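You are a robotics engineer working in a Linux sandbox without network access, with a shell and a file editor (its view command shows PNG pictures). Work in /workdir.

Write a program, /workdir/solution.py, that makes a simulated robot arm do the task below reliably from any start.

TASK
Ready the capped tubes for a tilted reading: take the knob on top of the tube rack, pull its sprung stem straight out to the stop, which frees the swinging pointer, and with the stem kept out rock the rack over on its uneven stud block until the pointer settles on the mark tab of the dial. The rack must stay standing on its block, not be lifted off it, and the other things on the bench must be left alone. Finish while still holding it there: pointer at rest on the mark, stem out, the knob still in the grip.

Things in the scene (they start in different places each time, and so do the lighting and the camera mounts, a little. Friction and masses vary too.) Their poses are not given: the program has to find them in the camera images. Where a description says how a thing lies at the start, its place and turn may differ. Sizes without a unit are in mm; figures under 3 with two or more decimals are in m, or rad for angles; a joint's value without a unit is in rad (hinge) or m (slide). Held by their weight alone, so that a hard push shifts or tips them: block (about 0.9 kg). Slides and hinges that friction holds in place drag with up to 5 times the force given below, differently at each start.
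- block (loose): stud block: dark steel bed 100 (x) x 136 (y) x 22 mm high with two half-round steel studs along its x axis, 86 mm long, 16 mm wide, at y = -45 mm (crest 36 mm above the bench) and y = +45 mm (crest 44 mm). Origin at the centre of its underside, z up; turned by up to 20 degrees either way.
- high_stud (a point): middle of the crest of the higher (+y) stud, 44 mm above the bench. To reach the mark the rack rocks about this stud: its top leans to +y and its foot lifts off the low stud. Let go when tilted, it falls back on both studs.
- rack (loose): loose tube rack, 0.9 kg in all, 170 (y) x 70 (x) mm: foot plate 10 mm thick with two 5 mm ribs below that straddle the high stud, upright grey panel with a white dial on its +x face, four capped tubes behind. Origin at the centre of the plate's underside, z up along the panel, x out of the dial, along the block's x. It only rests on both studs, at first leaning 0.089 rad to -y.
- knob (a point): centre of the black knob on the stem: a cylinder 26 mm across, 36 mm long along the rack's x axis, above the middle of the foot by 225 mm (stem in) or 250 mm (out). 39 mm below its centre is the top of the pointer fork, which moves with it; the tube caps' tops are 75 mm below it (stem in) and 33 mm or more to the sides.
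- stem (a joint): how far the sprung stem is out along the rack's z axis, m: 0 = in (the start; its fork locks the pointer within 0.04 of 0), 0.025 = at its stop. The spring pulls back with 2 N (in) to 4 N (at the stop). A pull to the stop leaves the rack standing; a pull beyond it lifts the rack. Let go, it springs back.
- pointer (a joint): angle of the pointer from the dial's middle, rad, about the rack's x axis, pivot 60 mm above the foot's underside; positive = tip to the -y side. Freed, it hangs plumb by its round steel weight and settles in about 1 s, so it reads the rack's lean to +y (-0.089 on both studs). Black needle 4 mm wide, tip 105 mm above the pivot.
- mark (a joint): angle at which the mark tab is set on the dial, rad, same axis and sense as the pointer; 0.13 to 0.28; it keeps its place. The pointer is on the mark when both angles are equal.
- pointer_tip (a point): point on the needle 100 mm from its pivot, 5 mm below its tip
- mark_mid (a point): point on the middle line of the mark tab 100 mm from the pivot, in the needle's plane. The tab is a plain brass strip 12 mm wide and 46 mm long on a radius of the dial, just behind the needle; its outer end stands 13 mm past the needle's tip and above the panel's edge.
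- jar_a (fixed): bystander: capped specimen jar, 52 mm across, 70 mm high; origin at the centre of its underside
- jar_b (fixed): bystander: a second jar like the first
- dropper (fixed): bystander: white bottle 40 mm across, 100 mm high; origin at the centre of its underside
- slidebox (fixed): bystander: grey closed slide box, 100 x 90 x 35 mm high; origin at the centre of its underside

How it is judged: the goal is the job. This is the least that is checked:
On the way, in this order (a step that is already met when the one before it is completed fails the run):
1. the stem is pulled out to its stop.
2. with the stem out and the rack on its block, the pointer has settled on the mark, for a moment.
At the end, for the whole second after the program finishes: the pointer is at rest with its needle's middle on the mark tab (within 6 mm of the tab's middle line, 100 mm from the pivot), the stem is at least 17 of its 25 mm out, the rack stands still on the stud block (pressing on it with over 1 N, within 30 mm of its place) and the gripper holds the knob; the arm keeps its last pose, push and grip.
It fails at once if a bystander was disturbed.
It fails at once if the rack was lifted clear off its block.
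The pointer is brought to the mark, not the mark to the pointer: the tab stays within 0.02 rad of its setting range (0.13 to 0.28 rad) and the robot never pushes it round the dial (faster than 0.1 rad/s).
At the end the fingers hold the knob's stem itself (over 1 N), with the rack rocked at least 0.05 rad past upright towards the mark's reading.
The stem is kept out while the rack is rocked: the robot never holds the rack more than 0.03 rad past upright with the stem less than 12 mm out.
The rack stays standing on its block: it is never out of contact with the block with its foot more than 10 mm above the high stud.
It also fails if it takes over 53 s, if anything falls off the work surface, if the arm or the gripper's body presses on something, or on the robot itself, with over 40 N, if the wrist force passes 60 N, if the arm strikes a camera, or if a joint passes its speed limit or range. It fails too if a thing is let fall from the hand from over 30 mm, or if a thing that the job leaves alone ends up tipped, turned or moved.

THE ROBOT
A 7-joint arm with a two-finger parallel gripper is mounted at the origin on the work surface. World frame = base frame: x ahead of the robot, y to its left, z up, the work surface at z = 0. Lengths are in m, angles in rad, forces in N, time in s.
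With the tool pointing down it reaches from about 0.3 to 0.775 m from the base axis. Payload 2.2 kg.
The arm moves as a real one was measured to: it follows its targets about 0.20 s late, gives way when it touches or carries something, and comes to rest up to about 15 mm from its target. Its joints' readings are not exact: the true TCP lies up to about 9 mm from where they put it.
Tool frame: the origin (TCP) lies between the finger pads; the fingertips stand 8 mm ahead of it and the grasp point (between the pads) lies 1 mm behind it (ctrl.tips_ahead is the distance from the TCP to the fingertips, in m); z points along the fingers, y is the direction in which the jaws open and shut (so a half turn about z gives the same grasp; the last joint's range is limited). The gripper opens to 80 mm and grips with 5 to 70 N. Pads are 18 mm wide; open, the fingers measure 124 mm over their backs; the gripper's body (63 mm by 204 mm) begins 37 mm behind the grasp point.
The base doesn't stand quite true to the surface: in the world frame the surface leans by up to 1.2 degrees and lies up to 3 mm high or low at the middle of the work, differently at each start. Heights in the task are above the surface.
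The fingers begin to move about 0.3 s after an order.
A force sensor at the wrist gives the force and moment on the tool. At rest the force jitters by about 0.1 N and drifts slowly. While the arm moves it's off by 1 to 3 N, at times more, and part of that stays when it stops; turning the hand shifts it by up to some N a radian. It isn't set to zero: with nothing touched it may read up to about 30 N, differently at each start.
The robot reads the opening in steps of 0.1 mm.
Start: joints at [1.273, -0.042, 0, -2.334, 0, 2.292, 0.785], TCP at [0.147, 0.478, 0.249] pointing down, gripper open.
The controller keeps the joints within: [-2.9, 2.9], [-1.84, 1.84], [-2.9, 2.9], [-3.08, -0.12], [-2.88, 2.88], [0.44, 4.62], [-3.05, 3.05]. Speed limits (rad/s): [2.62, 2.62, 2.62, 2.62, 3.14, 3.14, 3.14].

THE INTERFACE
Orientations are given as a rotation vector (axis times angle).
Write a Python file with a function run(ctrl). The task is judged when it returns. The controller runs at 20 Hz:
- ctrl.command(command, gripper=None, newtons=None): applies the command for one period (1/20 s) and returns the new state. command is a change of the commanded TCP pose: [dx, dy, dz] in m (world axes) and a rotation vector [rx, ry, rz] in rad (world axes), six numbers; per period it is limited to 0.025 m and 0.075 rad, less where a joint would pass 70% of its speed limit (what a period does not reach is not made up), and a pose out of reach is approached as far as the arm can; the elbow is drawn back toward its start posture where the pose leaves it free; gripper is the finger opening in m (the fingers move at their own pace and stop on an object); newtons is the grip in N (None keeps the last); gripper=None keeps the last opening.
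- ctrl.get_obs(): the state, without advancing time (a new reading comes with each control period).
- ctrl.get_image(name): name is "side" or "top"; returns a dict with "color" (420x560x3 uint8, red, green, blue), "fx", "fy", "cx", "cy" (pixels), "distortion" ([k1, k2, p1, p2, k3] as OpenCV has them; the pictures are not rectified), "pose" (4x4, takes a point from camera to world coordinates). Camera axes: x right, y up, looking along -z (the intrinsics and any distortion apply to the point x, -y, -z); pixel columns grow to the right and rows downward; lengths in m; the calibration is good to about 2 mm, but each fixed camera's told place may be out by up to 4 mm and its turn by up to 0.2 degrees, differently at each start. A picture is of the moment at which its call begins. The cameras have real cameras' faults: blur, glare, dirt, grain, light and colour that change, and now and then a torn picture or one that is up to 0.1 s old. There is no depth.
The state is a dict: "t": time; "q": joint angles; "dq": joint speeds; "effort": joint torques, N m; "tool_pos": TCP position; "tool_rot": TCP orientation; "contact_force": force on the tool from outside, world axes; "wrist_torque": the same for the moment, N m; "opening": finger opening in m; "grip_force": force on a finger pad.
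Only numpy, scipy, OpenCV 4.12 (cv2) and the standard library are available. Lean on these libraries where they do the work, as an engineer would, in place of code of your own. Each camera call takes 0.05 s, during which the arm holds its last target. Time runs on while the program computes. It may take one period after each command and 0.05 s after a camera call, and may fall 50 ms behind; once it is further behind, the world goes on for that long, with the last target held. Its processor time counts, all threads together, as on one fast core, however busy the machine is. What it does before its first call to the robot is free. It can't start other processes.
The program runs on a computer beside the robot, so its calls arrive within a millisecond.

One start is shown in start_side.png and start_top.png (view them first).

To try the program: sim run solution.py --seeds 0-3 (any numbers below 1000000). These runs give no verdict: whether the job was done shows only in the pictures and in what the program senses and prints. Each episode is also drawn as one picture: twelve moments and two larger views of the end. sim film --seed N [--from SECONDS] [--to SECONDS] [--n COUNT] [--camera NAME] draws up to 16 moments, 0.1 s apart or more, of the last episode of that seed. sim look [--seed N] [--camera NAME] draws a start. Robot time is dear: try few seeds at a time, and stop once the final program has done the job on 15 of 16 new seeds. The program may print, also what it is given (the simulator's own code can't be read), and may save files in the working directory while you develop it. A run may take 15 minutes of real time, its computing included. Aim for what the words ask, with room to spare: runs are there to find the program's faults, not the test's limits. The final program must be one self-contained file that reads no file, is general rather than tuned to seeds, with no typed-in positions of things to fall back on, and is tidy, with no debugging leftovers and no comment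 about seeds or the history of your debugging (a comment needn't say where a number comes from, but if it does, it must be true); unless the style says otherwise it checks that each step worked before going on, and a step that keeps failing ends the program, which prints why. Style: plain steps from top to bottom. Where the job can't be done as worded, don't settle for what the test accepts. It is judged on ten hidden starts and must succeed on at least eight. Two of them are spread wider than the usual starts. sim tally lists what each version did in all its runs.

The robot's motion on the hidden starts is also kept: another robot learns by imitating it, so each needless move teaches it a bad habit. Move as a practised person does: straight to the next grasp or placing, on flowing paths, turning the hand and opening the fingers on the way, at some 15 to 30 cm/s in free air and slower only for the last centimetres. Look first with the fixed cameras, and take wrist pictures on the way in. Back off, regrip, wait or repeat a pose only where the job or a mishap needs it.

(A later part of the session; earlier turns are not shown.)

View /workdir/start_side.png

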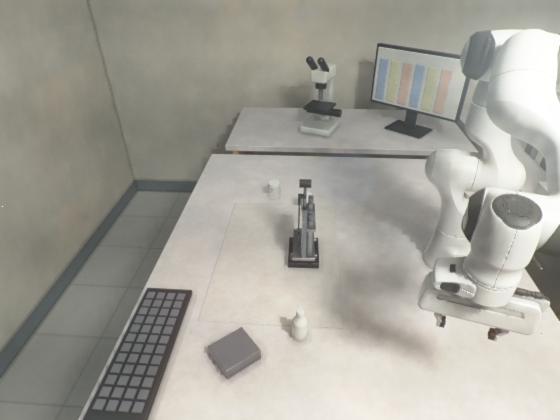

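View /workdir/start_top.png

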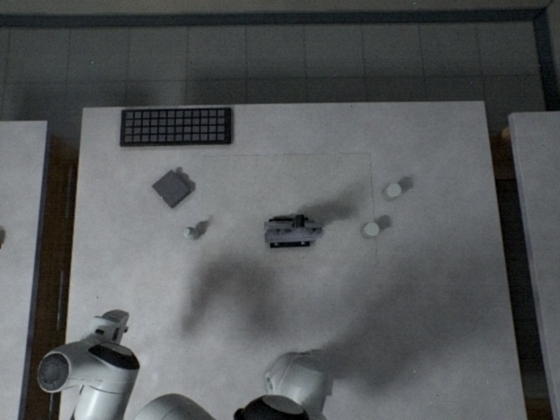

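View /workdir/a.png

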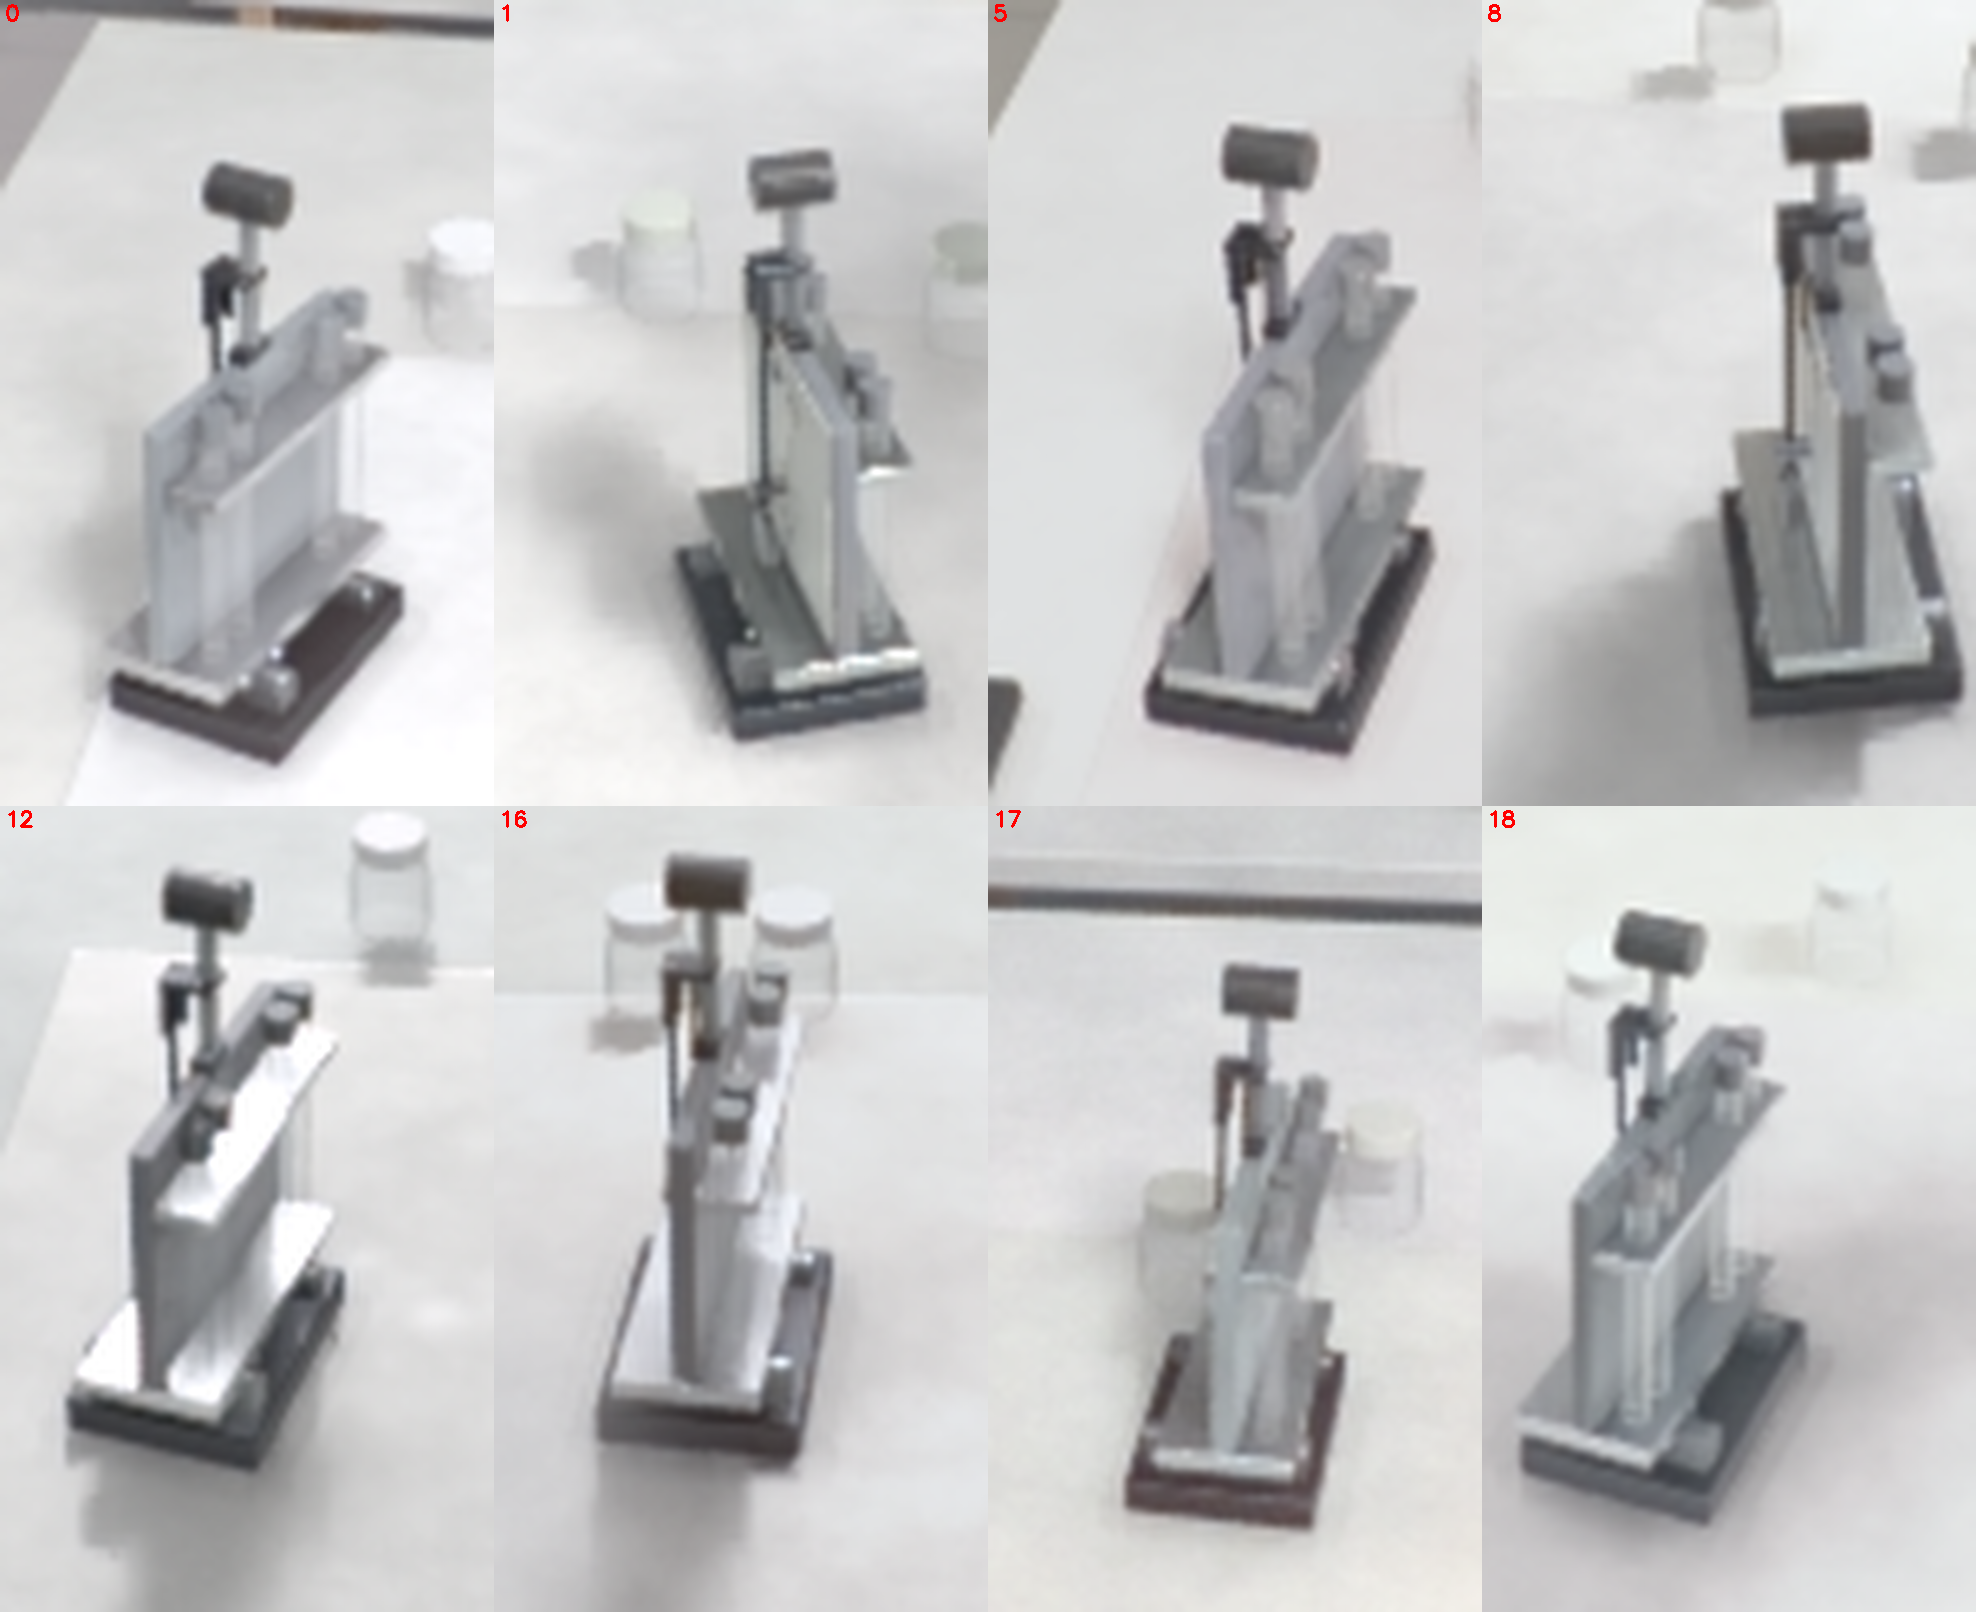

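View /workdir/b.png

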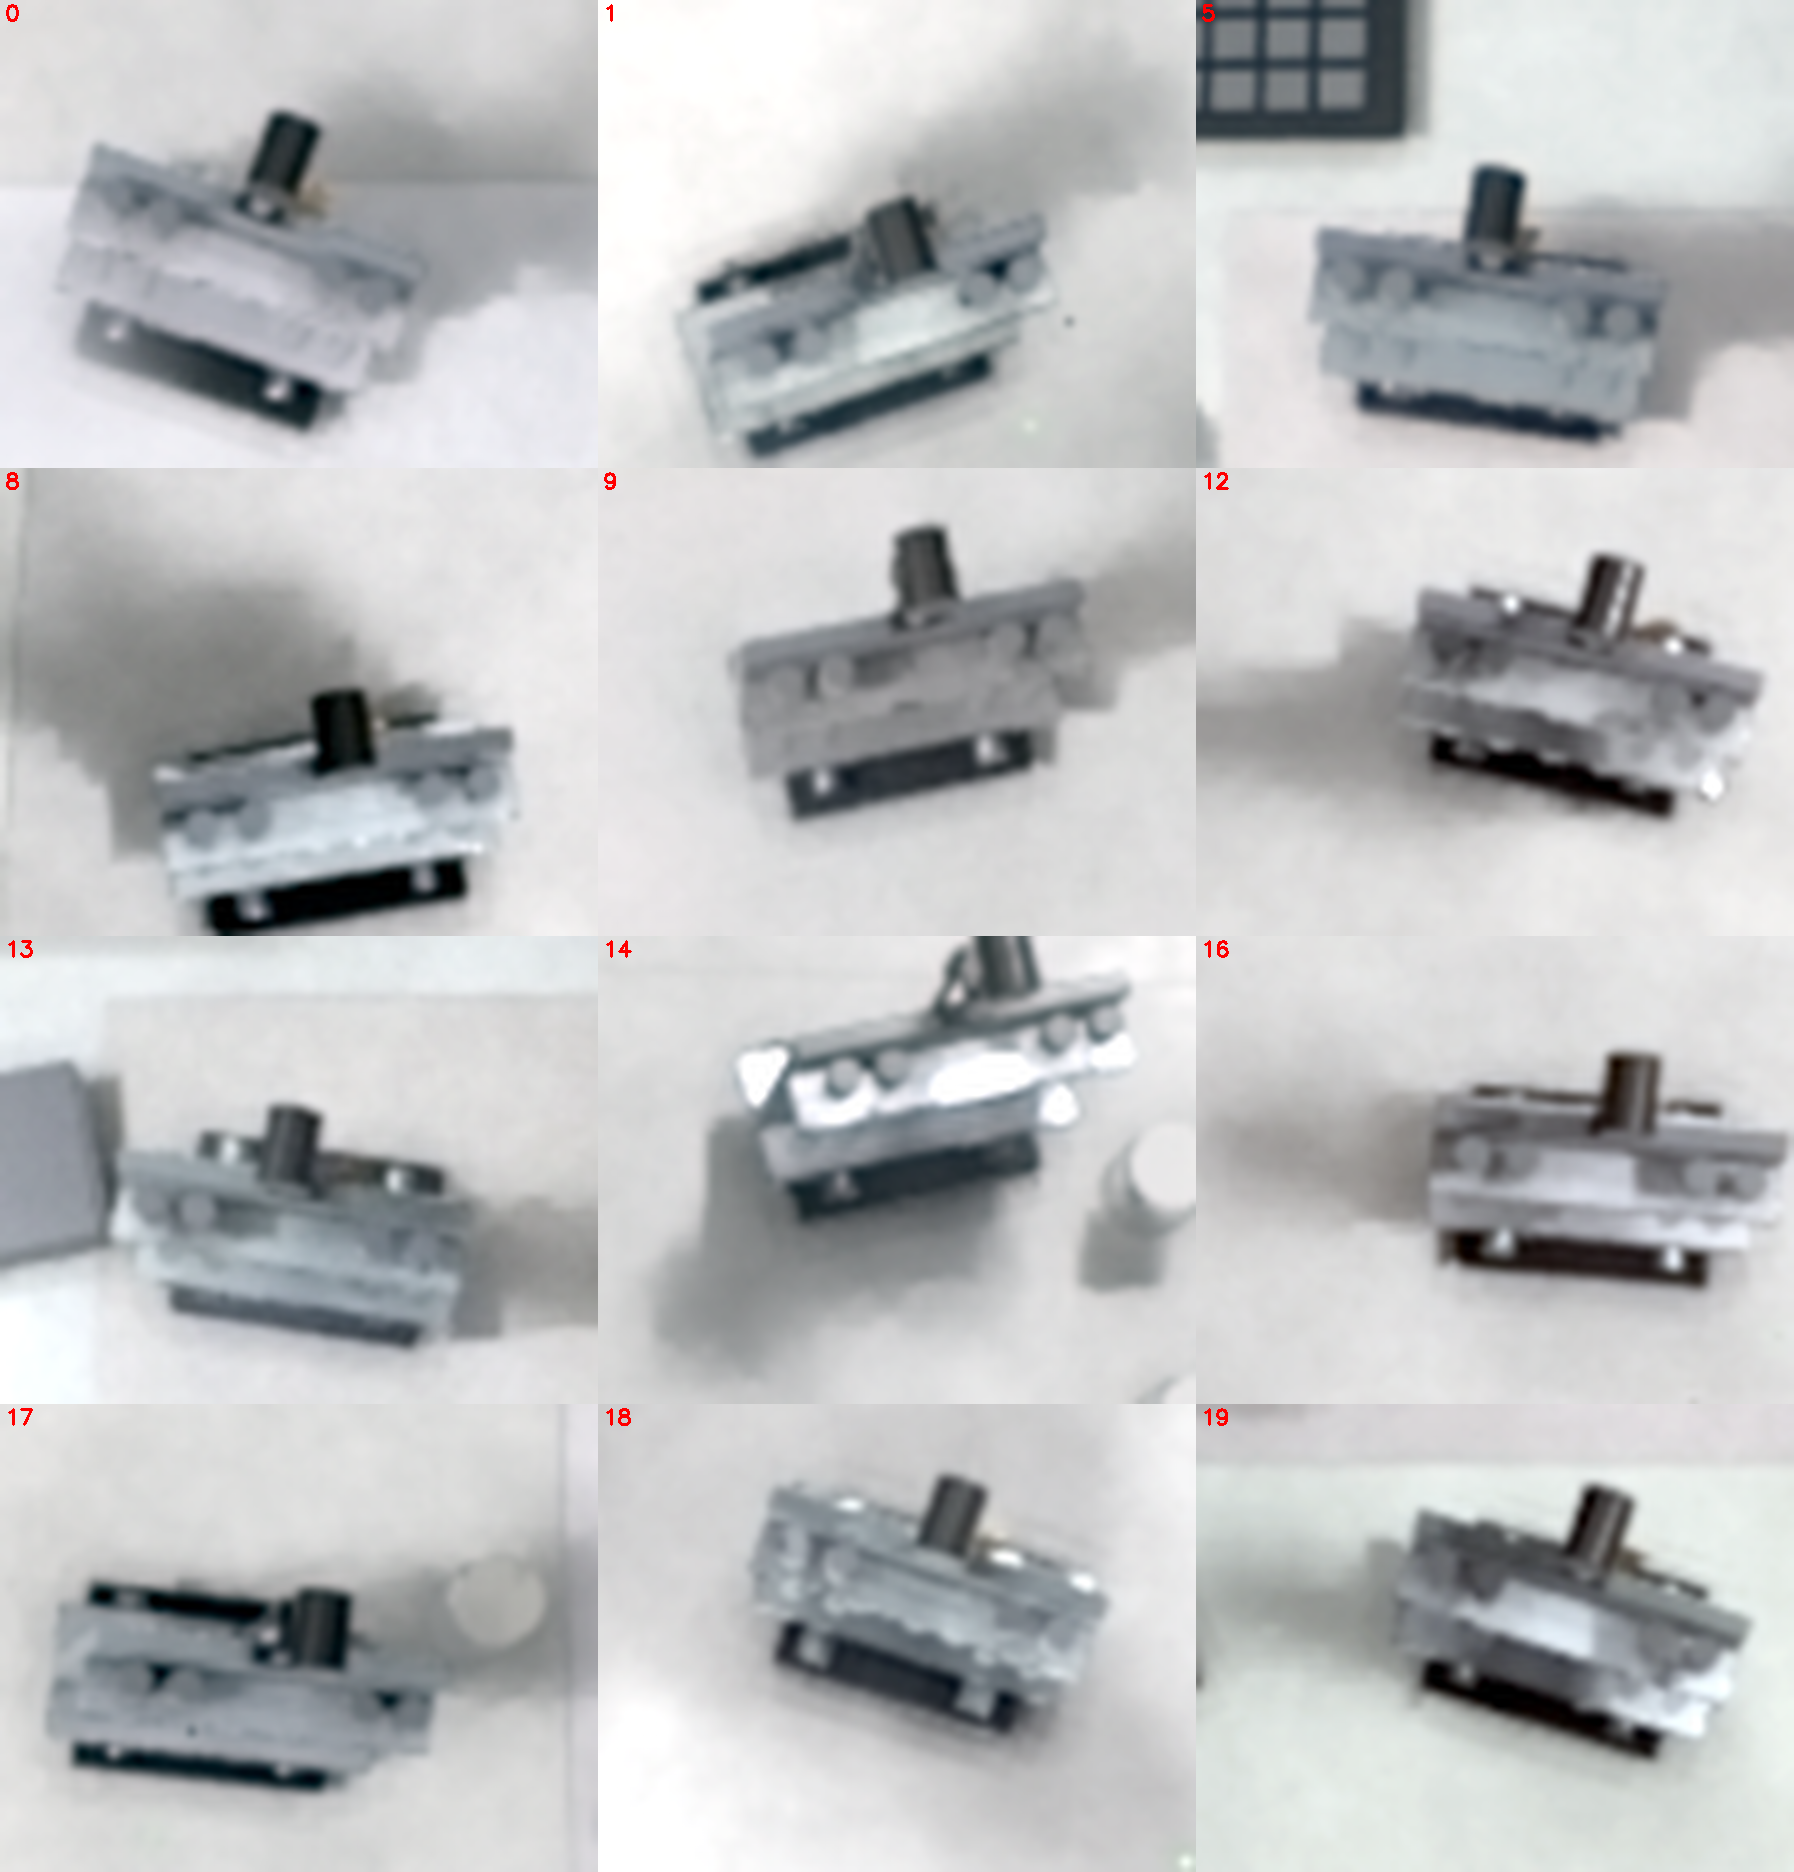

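```bash
cd /workdir; cat > m.py <<'E'
import os; os.environ['OMP_NUM_THREADS']='1'; os.environ['OPENBLAS_NUM_THREADS']='1'
import numpy as np, cv2, pickle
cv2.setNumThreads(1)
from scipy.spatial.transform import Rotation as Rot
def frame(p=(0,0,0),r=(0,0,0)):
    T=np.eye(4);T[:3,:3]=cv2.Rodrigues(np.array(r,float))[0];T[:3,3]=p;return T
def ap(T,P): return np.asarray(P)@T[:3,:3].T+T[:3,3]
G=dict(pt=6,pw=85,ph=150,dial=7,dw=75,sx=-35,sz0=116,sz1=120,sw=85,capx=-20,cap1=41,cap2=68,capr=8,cap0=136,
 sr=4.5,colr=7,colh=157,fx0=-6,fx1=20,fw=7,fz0=181,px0=13,pz0=158,pw2=7,nx0=15,nx1=17,tx0=8,tx1=10,studr=8,ry=0)
def parts(B,lean,stem,mark,g=G,ptr=0):
    R=B@frame((0,45,36))@frame(r=(-lean,0,0))@frame((0,-45.18+g['ry'],8))
    S=R@frame((0,0,stem)); M=R@frame((0,0,60),(mark,0,0)); N=R@frame((0,0,60),(ptr,0,0))
    P=[('bed',B,(-50,-68,0),(50,68,22),None),
     ('stud',B,(-43,-53,20),(43,-37,36),0),('stud',B,(-43,37,28),(43,53,44),0),('stud',B,(-43,37,22),(43,53,36),None),
     ('foot',R,(-35,-85,0),(35,85,10),None),
     ('panel',R,(-g['pt'],-g['pw'],10),(g['pt'],g['pw'],g['ph']),None),
     ('shelf',R,(g['sx'],-g['sw'],g['sz0']),(-g['pt'],g['sw'],g['sz1']),None),
     ('collar',R,(-g['colr'],-g['colr'],g['ph']),(g['colr'],g['colr'],g['colh']),2),
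     ('stem',S,(-g['sr'],-g['sr'],120),(g['sr'],g['sr'],215),2),
     ('knob',S,(-18,-13,212),(18,13,238),0),
     ('fork',S,(g['fx0'],-g['fw'],g['fz0']),(g['fx1'],g['fw'],186),None),
     ('prong',S,(g['px0'],-g['pw2'],g['pz0']),(g['fx1'],g['pw2'],g['fz0']),None),
     ('needle',N,(g['nx0'],-2,0),(g['nx1'],2,105),None)]
    for y in (-g['cap2'],-g['cap1'],g['cap1'],g['cap2']):
        r=g['capr'];P.append(('cap',R,(g['capx']-r,y-r,g['cap0']),(g['capx']+r,y+r,150),2))
    if mark is not None and mark>-1: P.append(('tab',M,(g['tx0'],-6,72),(g['tx1'],6,118),None))
    return P,R
NAMES=['bed','stud','foot','panel','shelf','collar','stem','knob','fork','prong','needle','cap','tab']
class View:
    def __init__(s,shots):
        c=shots[0]; s.K=np.array([[c['fx'],0,c['cx']],[0,c['fy'],c['cy']],[0,0,1]]); s.d=c['distortion']
        s.T=c['pose']@np.diag([1,-1,-1,1.]); s.T[:3,3]*=1000; s.Ti=np.linalg.inv(s.T)
        s.full=np.mean([x['color'] for x in shots],0).astype('f4')
    def proj(s,P):
        q=ap(s.Ti,P); x=q[...,:2]/q[...,2:]; r=(x*x).sum(-1,keepdims=True); k1,k2,p1,p2,k3=s.d
        a,b=x[...,0],x[...,1]
        y=x*(1+r*(k1+r*(k2+r*k3)))+np.stack([2*p1*a*b+p2*(r[...,0]+2*a*a),p1*(r[...,0]+2*b*b)+2*p2*a*b],-1)
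        return y*np.diag(s.K)[:2]+s.K[:2,2]
    def crop(s,P,m,ss):
        uv=s.proj(P); s.lo=np.floor(uv.min(0)-m).astype(int); hi=np.ceil(uv.max(0)+m).astype(int)
        s.im=s.full[s.lo[1]:hi[1],s.lo[0]:hi[0]]; s.h,s.w=s.im.shape[:2]; s.ss=ss
        u,v=np.meshgrid((np.arange(s.w*ss)+.5)/ss-.5+s.lo[0],(np.arange(s.h*ss)+.5)/ss-.5+s.lo[1])
        rs=np.random.RandomState(0); u=u+(rs.rand(*u.shape)-.5)/ss; v=v+(rs.rand(*u.shape)-.5)/ss
        x=cv2.undistortPoints(np.stack([u,v],-1).reshape(-1,1,2),s.K,s.d).reshape(*u.shape,2)
        s.rays=np.moveaxis(np.dstack([x,np.ones(u.shape)])@s.T[:3,:3].T,2,0).astype('f4').copy()
        s.pix=(np.arange(s.h*ss)//ss)[:,None]*s.w+np.arange(s.w*ss)//ss
    def cast(s,P):
        dep=np.full(s.pix.shape,np.inf,'f4'); lab=np.zeros(s.pix.shape,int)
        for nm,T,lo,hi,ax in P:
            C=np.array(np.meshgrid(*zip(lo,hi))).reshape(3,-1).T
            uv=(s.proj(ap(T,C))-s.lo+.5)*s.ss; a=np.maximum(uv.min(0)-2,0).astype(int); b=np.maximum(uv.max(0)+3,0).astype(int)
            w=np.s_[a[1]:b[1],a[0]:b[0]]
            d=np.tensordot(T[:3,:3].T.astype('f4'),s.rays[(slice(None),)+w],1)
            if d.size==0: continue
            h=(np.array(hi)-lo)/2; o=T[:3,:3].T@(s.T[:3,3]-T[:3,3])-(np.array(hi)+lo)/2
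            o=(o/h).astype('f4')[:,None,None]; d=d/h.astype('f4')[:,None,None]
            mid=-o/d; half=1/np.abs(d)
            if ax is not None:
                i,j=[k for k in range(3) if k!=ax]
                A=d[i]**2+d[j]**2; mid[i]=mid[j]=-(o[i]*d[i]+o[j]*d[j])/A
                q=A-(o[i]*d[j]-o[j]*d[i])**2; half[i]=half[j]=np.sign(q)*np.sqrt(np.abs(q))/A
            near=mid-half; t=near.max(0); hit=(t<(mid+half).min(0))&(t<dep[w])
            dep[w][hit]=t[hit]; lab[w][hit]=1+3*NAMES.index(nm)+near[:,hit].argmax(0)
        return lab,dep
    def cover(s,P,blur):
        lab,dep=s.cast(P); L=1+3*len(NAMES)
        C=np.bincount((s.pix*L+lab).ravel(),minlength=s.h*s.w*L).reshape(s.h,s.w,L).astype('f4')/s.ss**2
        return cv2.GaussianBlur(C,(5,5),blur)
def paint(C,im,sig=3):
    """per-face colours, plus slowly varying background"""
    h,w,L=C.shape; A=C.reshape(-1,L); y=im.reshape(h*w,-1)
    H=np.linalg.inv(A.T@A+.02*np.eye(L)); mu=np.median(y,0)*.5
    wb=C[...,:1]**6; bg=cv2.GaussianBlur(im*wb,(0,0),sig).reshape(im.shape)+1e-5*np.median(y,0); bg/=cv2.GaussianBlur(wb,(0,0),sig)[...,None]+1e-5
    A1=A[:,1:]; col=mu+np.linalg.solve(A1.T@A1+.02*np.eye(L-1),A1.T@(y-A[:,:1]*bg.reshape(y.shape)-A1.sum(1,keepdims=True)*mu))
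    return bg,col
def compose(C,bg,col): return C[...,:1]*bg+C[...,1:]@col
def load(s):
    D=pickle.load(open('data/s%02d.pkl'%s,'rb')); return [View(D['side']),View(D['top'])]
def block(p): return frame(p[:3],(p[3],p[4],0))@frame(r=(0,0,p[5]))
def coarse(V):
    X,Y=np.meshgrid(np.arange(330,800,2.),np.arange(-300,300,2.)); sc=[]
    for v in V:
        g=np.log(v.full.mean(2)+5)
        def at(im,dy,z): return cv2.remap(im,v.proj(np.dstack([X,Y+dy,0*X+z])).astype('f4'),None,cv2.INTER_LINEAR)
        kn=cv2.GaussianBlur(g,(0,0),7)-cv2.GaussianBlur(g,(0,0),2.5)
        body=cv2.GaussianBlur(cv2.morphologyEx(g,cv2.MORPH_BLACKHAT,np.ones((61,61),'u1')),(0,0),7)
        sc.append(at(kn,-21,264).clip(0)*at(body,0,60))
    i=(sc[0]*sc[1]).argmax(); return np.array([X.flat[i],Y.flat[i],0,0,0,0])
BOX=np.array(np.meshgrid([-55,55],[-90,90],[0,190])).reshape(3,-1).T.tolist()+[[0,-20,285]]
def shift(v,o): return frame(v.T[:3,:2]@o)
def fit(V,p,g=G,it=6,mark=.2,blur=(.7,.9)):
    pri=np.array([1e3,1e3,4,.012,.012,10,3,3,3,3]); p0=np.r_[p[:2],np.zeros(8)]
    st=np.array([1,1,1,.006,.006,.015,1,1])
    for _ in range(it):
        H=np.diag(1/pri**2); b=(p0-p)/pri**2
        for k,v in enumerate(V):
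            idx=[0,1,2,3,4,5,6+2*k,7+2*k]
            f=lambda p: v.cover(parts(shift(v,p[idx[6:]])@block(p),-.089,0,mark,g)[0],blur[k])
            im=v.im.mean(2,keepdims=True); C=f(p); bg,col=paint(C,im); M=compose(C,bg,col); r=(im-M).ravel()
            J=[]
            for i,h in zip(idx,st):
                e=np.eye(10)[i]*h; J.append((compose(f(p+e),bg,col)-compose(f(p-e),bg,col)).ravel()/(2*h))
            J=np.array(J).T; s=np.sqrt(np.mean(r[C[...,0].ravel()<.9]**2)); w=1/(s*s+r*r)/6
            H[np.ix_(idx,idx)]+=J.T@(J*w[:,None]); b[idx]+=J.T@(w*r)
        p=p+1.3*np.linalg.solve(H,b)
    return p
def show(V,p,g=G,mark=.2,blur=(.7,.9),z=5):
    o=[]
    for k,v in enumerate(V):
        C=v.cover(parts(shift(v,p[6+2*k:8+2*k])@block(p),-.089,0,mark,g)[0],blur[k]); M=compose(C,*paint(C,v.im))
        wb=np.percentile(v.im.reshape(-1,3),80,axis=0)
        t=np.concatenate([v.im/wb*220,M/wb*220],1 if k==0 else 0)
        T=np.zeros((150,130 if k==0 else 90,3));t=t[:150,:T.shape[1]];T[:t.shape[0],:t.shape[1]]=t;o.append(T)
    return cv2.resize(np.hstack(o).clip(0,255).astype('u1'),None,fx=z,fy=z,interpolation=cv2.INTER_CUBIC)[...,::-1]
def first(s):
    V=load(s); p=coarse(V); kn=p[:2]+[0,-21]
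    for v in V: v.crop(ap(block(p),BOX),6,2)
    best=[]
    for yaw in np.arange(-.48,.49,.08):
        q=np.r_[kn+21*np.array([-np.sin(yaw),np.cos(yaw)]),0,0,0,yaw,0,0,0,0]; e=0
        for v in V:
            C=v.cover(parts(block(q),-.089,0,.2)[0],1); im=v.im.mean(2,keepdims=True); e+=np.log(np.mean((im-compose(C,*paint(C,im,8)))**2))
        best.append((e,list(q)))
    q=np.array(min(best)[1])
    for v in V: v.crop(ap(block(q),BOX),4,3)
    p=fit(V,q,it=10); return p,show(V,p,z=4)
if __name__=='__main__':
    from multiprocessing import Pool
    np.set_printoptions(precision=3,suppress=True,linewidth=150)
    R=Pool(4).map(first,range(20))
    for s,r in enumerate(R): print(s,r[0])
    np.save('poses.npy',[r[0] for r in R])
    T=[R[i][1] for i in (0,1,5,8,12,16)]
    cv2.imwrite('a.png',np.vstack([np.hstack(T[i:i+2]) for i in range(0,6,2)]))
E
time python3 m.py
```

View /workdir/a.png

```text
0 [679.821  -5.125  -2.374   0.008   0.01   -0.338   1.762   0.951  -2.141  -0.369]
1 [494.264   7.646  -2.355   0.01    0.002   0.314   1.125  -1.651  -4.235   2.023]
2 [ 428.533 -140.69    -6.631    0.014   -0.001   -0.282   -0.158    2.635   -3.632    0.47 ]
3 [ 563.232 -168.325   -0.835    0.006   -0.04     0.05    -0.05    -0.038   -1.853   -0.437]
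4 [601.686  33.843  -4.137  -0.001   0.009  -0.284   1.94   -1.858  -4.644   0.314]
5 [671.58  148.651  -3.395   0.013  -0.017  -0.145   0.993   0.391  -0.987   1.787]
6 [539.943  -9.448  -0.769   0.013   0.025  -0.084   0.322  -0.689  -1.578   1.408]
7 [658.024 108.052  -3.481   0.007  -0.014  -0.184  -0.602  -2.408   0.038   1.418]
8 [502.995 119.276  -1.693  -0.006   0.024   0.2     1.644  -0.24   -4.122  -0.023]
9 [606.656  60.72   -6.647  -0.01    0.021   0.203   2.644   1.89    0.053  -0.719]
10 [621.045 -96.819  -6.55    0.008   0.011  -0.243   0.057   0.543  -0.68   -0.147]
11 [573.385  88.014  -3.731   0.002  -0.013  -0.314  -2.913   0.559  -3.512   2.158]
12 [606.04   74.204  -1.36   -0.005  -0.022  -0.213  -1.139  -1.665   1.574   1.313]
13 [609.812 178.891  -1.273  -0.005  -0.008  -0.153   3.132   0.031  -5.686  -3.14 ]
14 [ 670.626 -105.184    1.005    0.001   -0.       0.252   -1.913   -1.322   -2.571    2.454]
15 [580.878  17.08   -1.408   0.005  -0.003  -0.299  -1.662  -2.153  -2.148   2.643]
16 [532.782  30.94   -1.088   0.01    0.003  -0.103  -1.95   -1.309  -1.27    2.109]
17 [ 509.175 -105.079    0.783    0.006   -0.016   -0.085   -1.569   -0.179   -6.078    2.719]
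18 [548.347  69.785  -2.547   0.012   0.002  -0.283  -1.477   0.961  -2.034   0.664]
19 [647.39   57.197  -1.467   0.007  -0.021  -0.299  -0.272  -0.251  -0.849  -1.341]

real	0m8.698s
user	0m27.153s
sys	0m0.259s
```

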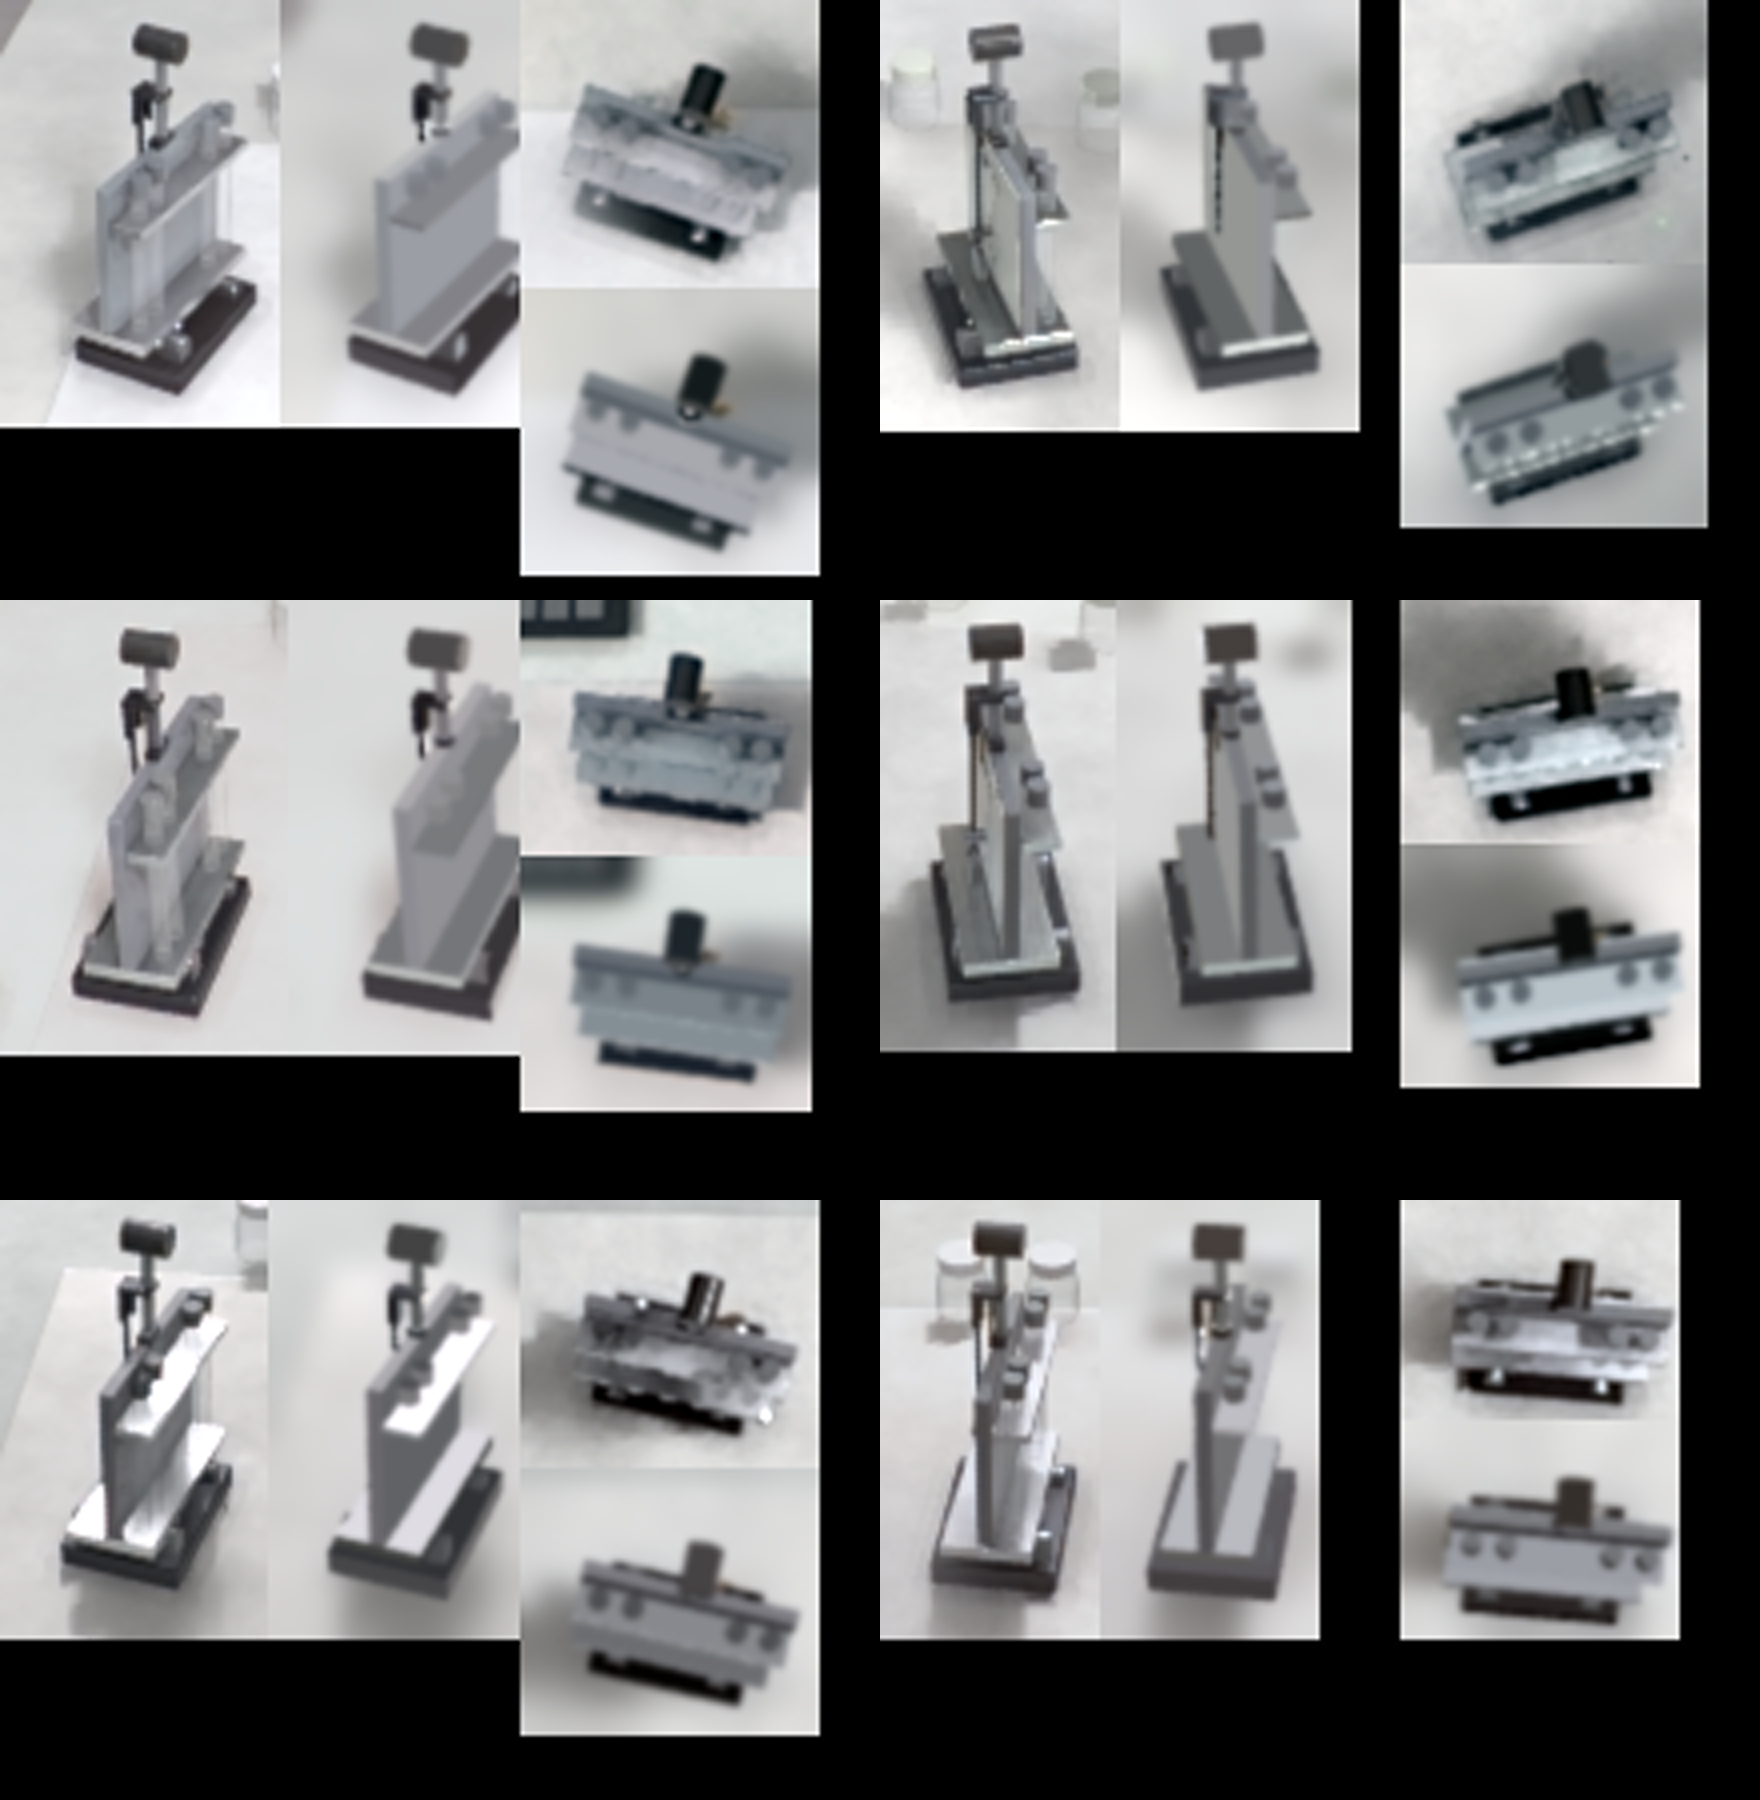

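```bash
cd /workdir; cat > geo.py <<'E'
from m import *
from multiprocessing import Pool
import json
keys=[k for k in G if k not in('dial','dw','studr','tx0','tx1')]
VS={}
def views(s,p):
    V=load(s)
    for v in V: v.crop(ap(block(p),BOX),4,5)
    return V
def job(a):
    s,p,g,blur=a; V=views(s,p); p=fit(V,p,g,it=3,blur=blur); n=len(keys); H=np.zeros((n,n)); b=np.zeros(n); eb=[]
    for k,v in enumerate(V):
        f=lambda g,bl=blur[k]: v.cover(parts(shift(v,p[6+2*k:8+2*k])@block(p),-.089,0,.2,g)[0],bl)
        im=v.im.mean(2,keepdims=True); C=f(g); bg,col=paint(C,im); r=(im-compose(C,bg,col)).ravel()
        J=np.array([(compose(f({**g,q:g[q]+.6}),bg,col)-compose(f({**g,q:g[q]-.6}),bg,col)).ravel()/1.2 for q in keys]).T
        sg=np.sqrt(np.mean(r[C[...,0].ravel()<.9]**2)); w=1/(sg*sg+r*r)
        H+=J.T@(J*w[:,None]); b+=J.T@(w*r)
        e=[]
        for bl in (.3,.4,.5,.6,.7,.8,.9,1.):
            C=f(g,bl); e.append(np.mean((im-compose(C,*paint(C,im)))**2))
        eb.append(np.array(e)/min(e))
    return p,H,b,eb
if __name__=='__main__':
    np.set_printoptions(precision=3,suppress=True,linewidth=150)
    P=np.load('poses.npy'); g=dict(G); blur=(.5,.7)
    with Pool(4) as pool:
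      for it in range(8):
        R=pool.map(job,[(s,P[s],g,blur) for s in range(20)]); P=np.array([r[0] for r in R])
        d=np.linalg.solve(sum(r[1] for r in R)+np.eye(len(keys))*3,sum(r[2] for r in R)).clip(-2,2)*1.3
        for k,x in zip(keys,d): g[k]=round(float(g[k]+x),1)
        print(g)
    print(np.mean([r[3] for r in R],0)); print(P); print(P.mean(0),P.std(0)); np.save('poses.npy',P); json.dump(g,open('g.json','w'))
E
time python3 geo.py
```

```text
{'pt': 5.9, 'pw': 84.3, 'ph': 148.5, 'dial': 7, 'dw': 75, 'sx': -34.7, 'sz0': 114.7, 'sz1': 118.8, 'sw': 84.2, 'capx': -19.1, 'cap1': 41.6, 'cap2': 66.6, 'capr': 8.3, 'cap0': 135.7, 'sr': 4.5, 'colr': 7.0, 'colh': 156.6, 'fx0': -5.8, 'fx1': 20.1, 'fw': 7.6, 'fz0': 180.6, 'px0': 13.1, 'pz0': 158.1, 'pw2': 7.9, 'nx0': 15.1, 'nx1': 17.1, 'tx0': 8, 'tx1': 10, 'studr': 8, 'ry': -0.0}
{'pt': 5.9, 'pw': 83.8, 'ph': 146.8, 'dial': 7, 'dw': 75, 'sx': -34.4, 'sz0': 113.4, 'sz1': 117.7, 'sw': 83.6, 'capx': -18.5, 'cap1': 41.9, 'cap2': 65.8, 'capr': 8.7, 'cap0': 135.7, 'sr': 4.4, 'colr': 7.0, 'colh': 156.3, 'fx0': -5.7, 'fx1': 20.1, 'fw': 8.1, 'fz0': 180.5, 'px0': 13.3, 'pz0': 158.0, 'pw2': 8.5, 'nx0': 15.2, 'nx1': 17.2, 'tx0': 8, 'tx1': 10, 'studr': 8, 'ry': -0.0}
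{'pt': 6.0, 'pw': 83.6, 'ph': 145.2, 'dial': 7, 'dw': 75, 'sx': -34.1, 'sz0': 112.0, 'sz1': 116.6, 'sw': 83.0, 'capx': -18.1, 'cap1': 42.2, 'cap2': 65.3, 'capr': 9.0, 'cap0': 135.8, 'sr': 4.4, 'colr': 7.1, 'colh': 156.1, 'fx0': -5.6, 'fx1': 20.2, 'fw': 8.4, 'fz0': 180.5, 'px0': 13.5, 'pz0': 157.8, 'pw2': 8.9, 'nx0': 15.4, 'nx1': 17.3, 'tx0': 8, 'tx1': 10, 'studr': 8, 'ry': -0.0}
{'pt': 6.0, 'pw': 83.5, 'ph': 143.4, 'dial': 7, 'dw': 75, 'sx': -33.8, 'sz0': 110.5, 'sz1': 115.6, 'sw': 82.7, 'capx': -17.9, 'cap1': 42.4, 'cap2': 64.9, 'capr': 9.2, 'cap0': 135.9, 'sr': 4.4, 'colr': 7.1, 'colh': 155.8, 'fx0': -5.5, 'fx1': 20.2, 'fw': 8.7, 'fz0': 180.6, 'px0': 13.7, 'pz0': 157.6, 'pw2': 9.1, 'nx0': 15.5, 'nx1': 17.4, 'tx0': 8, 'tx1': 10, 'studr': 8, 'ry': -0.0}
{'pt': 6.1, 'pw': 83.5, 'ph': 141.9, 'dial': 7, 'dw': 75, 'sx': -33.6, 'sz0': 109.2, 'sz1': 114.9, 'sw': 82.5, 'capx': -17.8, 'cap1': 42.5, 'cap2': 64.7, 'capr': 9.3, 'cap0': 135.9, 'sr': 4.4, 'colr': 7.1, 'colh': 155.4, 'fx0': -5.4, 'fx1': 20.2, 'fw': 8.9, 'fz0': 180.6, 'px0': 13.8, 'pz0': 157.5, 'pw2': 9.2, 'nx0': 15.6, 'nx1': 17.5, 'tx0': 8, 'tx1': 10, 'studr': 8, 'ry': -0.0}
{'pt': 6.2, 'pw': 83.5, 'ph': 140.6, 'dial': 7, 'dw': 75, 'sx': -33.5, 'sz0': 107.9, 'sz1': 114.5, 'sw': 82.5, 'capx': -17.8, 'cap1': 42.5, 'cap2': 64.5, 'capr': 9.3, 'cap0': 135.9, 'sr': 4.4, 'colr': 7.1, 'colh': 155.0, 'fx0': -5.3, 'fx1': 20.2, 'fw': 9.0, 'fz0': 180.7, 'px0': 13.9, 'pz0': 157.3, 'pw2': 9.3, 'nx0': 15.7, 'nx1': 17.6, 'tx0': 8, 'tx1': 10, 'studr': 8, 'ry': -0.0}
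{'pt': 6.3, 'pw': 83.5, 'ph': 139.7, 'dial': 7, 'dw': 75, 'sx': -33.4, 'sz0': 106.8, 'sz1': 114.2, 'sw': 82.5, 'capx': -17.8, 'cap1': 42.5, 'cap2': 64.5, 'capr': 9.3, 'cap0': 135.7, 'sr': 4.3, 'colr': 7.1, 'colh': 154.6, 'fx0': -5.2, 'fx1': 20.2, 'fw': 9.1, 'fz0': 180.7, 'px0': 13.9, 'pz0': 157.2, 'pw2': 9.4, 'nx0': 15.8, 'nx1': 17.7, 'tx0': 8, 'tx1': 10, 'studr': 8, 'ry': -0.0}
{'pt': 6.4, 'pw': 83.5, 'ph': 139.1, 'dial': 7, 'dw': 75, 'sx': -33.3, 'sz0': 106.0, 'sz1': 114.1, 'sw': 82.4, 'capx': -17.9, 'cap1': 42.5, 'cap2': 64.5, 'capr': 9.3, 'cap0': 135.5, 'sr': 4.3, 'colr': 7.1, 'colh': 154.2, 'fx0': -5.0, 'fx1': 20.2, 'fw': 9.2, 'fz0': 180.7, 'px0': 13.9, 'pz0': 157.2, 'pw2': 9.5, 'nx0': 15.9, 'nx1': 17.8, 'tx0': 8, 'tx1': 10, 'studr': 8, 'ry': -0.0}
[[1.171 1.117 1.045 1.01  1.007 1.024 1.054 1.09 ]
 [1.392 1.325 1.215 1.129 1.073 1.037 1.015 1.003]]
[[ 678.128   -4.451   -2.572    0.011    0.017   -0.343    2.018    0.836   -1.908   -1.609]
 [ 489.997    6.716   -4.073    0.009    0.008    0.315   -1.944   -2.651   -6.704    2.483]
 [ 428.703 -139.651   -5.136    0.012   -0.      -0.285   -0.003    3.022   -2.216    0.819]
 [ 563.756 -169.089   -1.145    0.003   -0.041    0.046    0.551   -0.004   -1.222   -0.14 ]
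 [ 598.656   31.852   -2.836   -0.001    0.017   -0.289    0.088    0.021   -6.835   -0.078]
 [ 671.246  148.916   -3.672    0.013   -0.016   -0.148    1.266    0.162   -1.181    1.169]
 [ 538.21   -10.002    1.508    0.004    0.03    -0.094   -0.193    0.413    0.16     1.257]
 [ 657.533  107.253   -0.149    0.007   -0.016   -0.189   -0.795    0.577   -0.76     0.151]
 [ 501.465  119.162   -1.137   -0.008    0.027    0.199    1.359   -0.101   -3.642    0.155]
 [ 605.42    58.31    -8.996   -0.011    0.026    0.194    2.24     1.712   -1.884   -0.207]
 [ 620.577  -99.191   -5.692    0.011    0.016   -0.243    0.032    2.802   -3.237    0.211]
 [ 574.361   85.043   -6.242   -0.009   -0.019   -0.322   -3.272   -1.07    -4.22     3.7  ]
 [ 605.318   69.662   -0.679   -0.007   -0.015   -0.217   -1.304   -2.301   -1.976    1.017]
 [ 610.633  180.201   -1.524   -0.007   -0.009   -0.157    4.324   -1.08    -3.781   -3.007]
 [ 672.554 -111.473   -3.914   -0.003    0.       0.255   -1.191   -3.171   -6.006    1.734]
 [ 584.543    5.107   -3.489    0.02     0.004   -0.307    0.597    1.862   -1.544   -0.787]
 [ 531.977   25.463   -1.895   -0.006    0.008   -0.108   -1.937   -1.688   -1.925    3.623]
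 [ 509.253 -103.839   -2.775    0.013   -0.018   -0.089   -1.87    -3.22    -6.174    2.503]
 [ 548.058   69.806   -2.42     0.011    0.005   -0.29    -1.082    0.96    -2.051    0.949]
 [ 648.821   54.993   -3.095    0.008   -0.018   -0.3      1.276   -0.268   -2.879   -0.413]]
[581.961  16.239  -2.997   0.003   0.     -0.119   0.008  -0.159  -2.999   0.676] [66.695 95.251  2.299  0.009  0.018  0.204  1.735  1.775  1.998  1.601]

real	1m1.340s
user	3m16.864s
sys	0m0.717s
```

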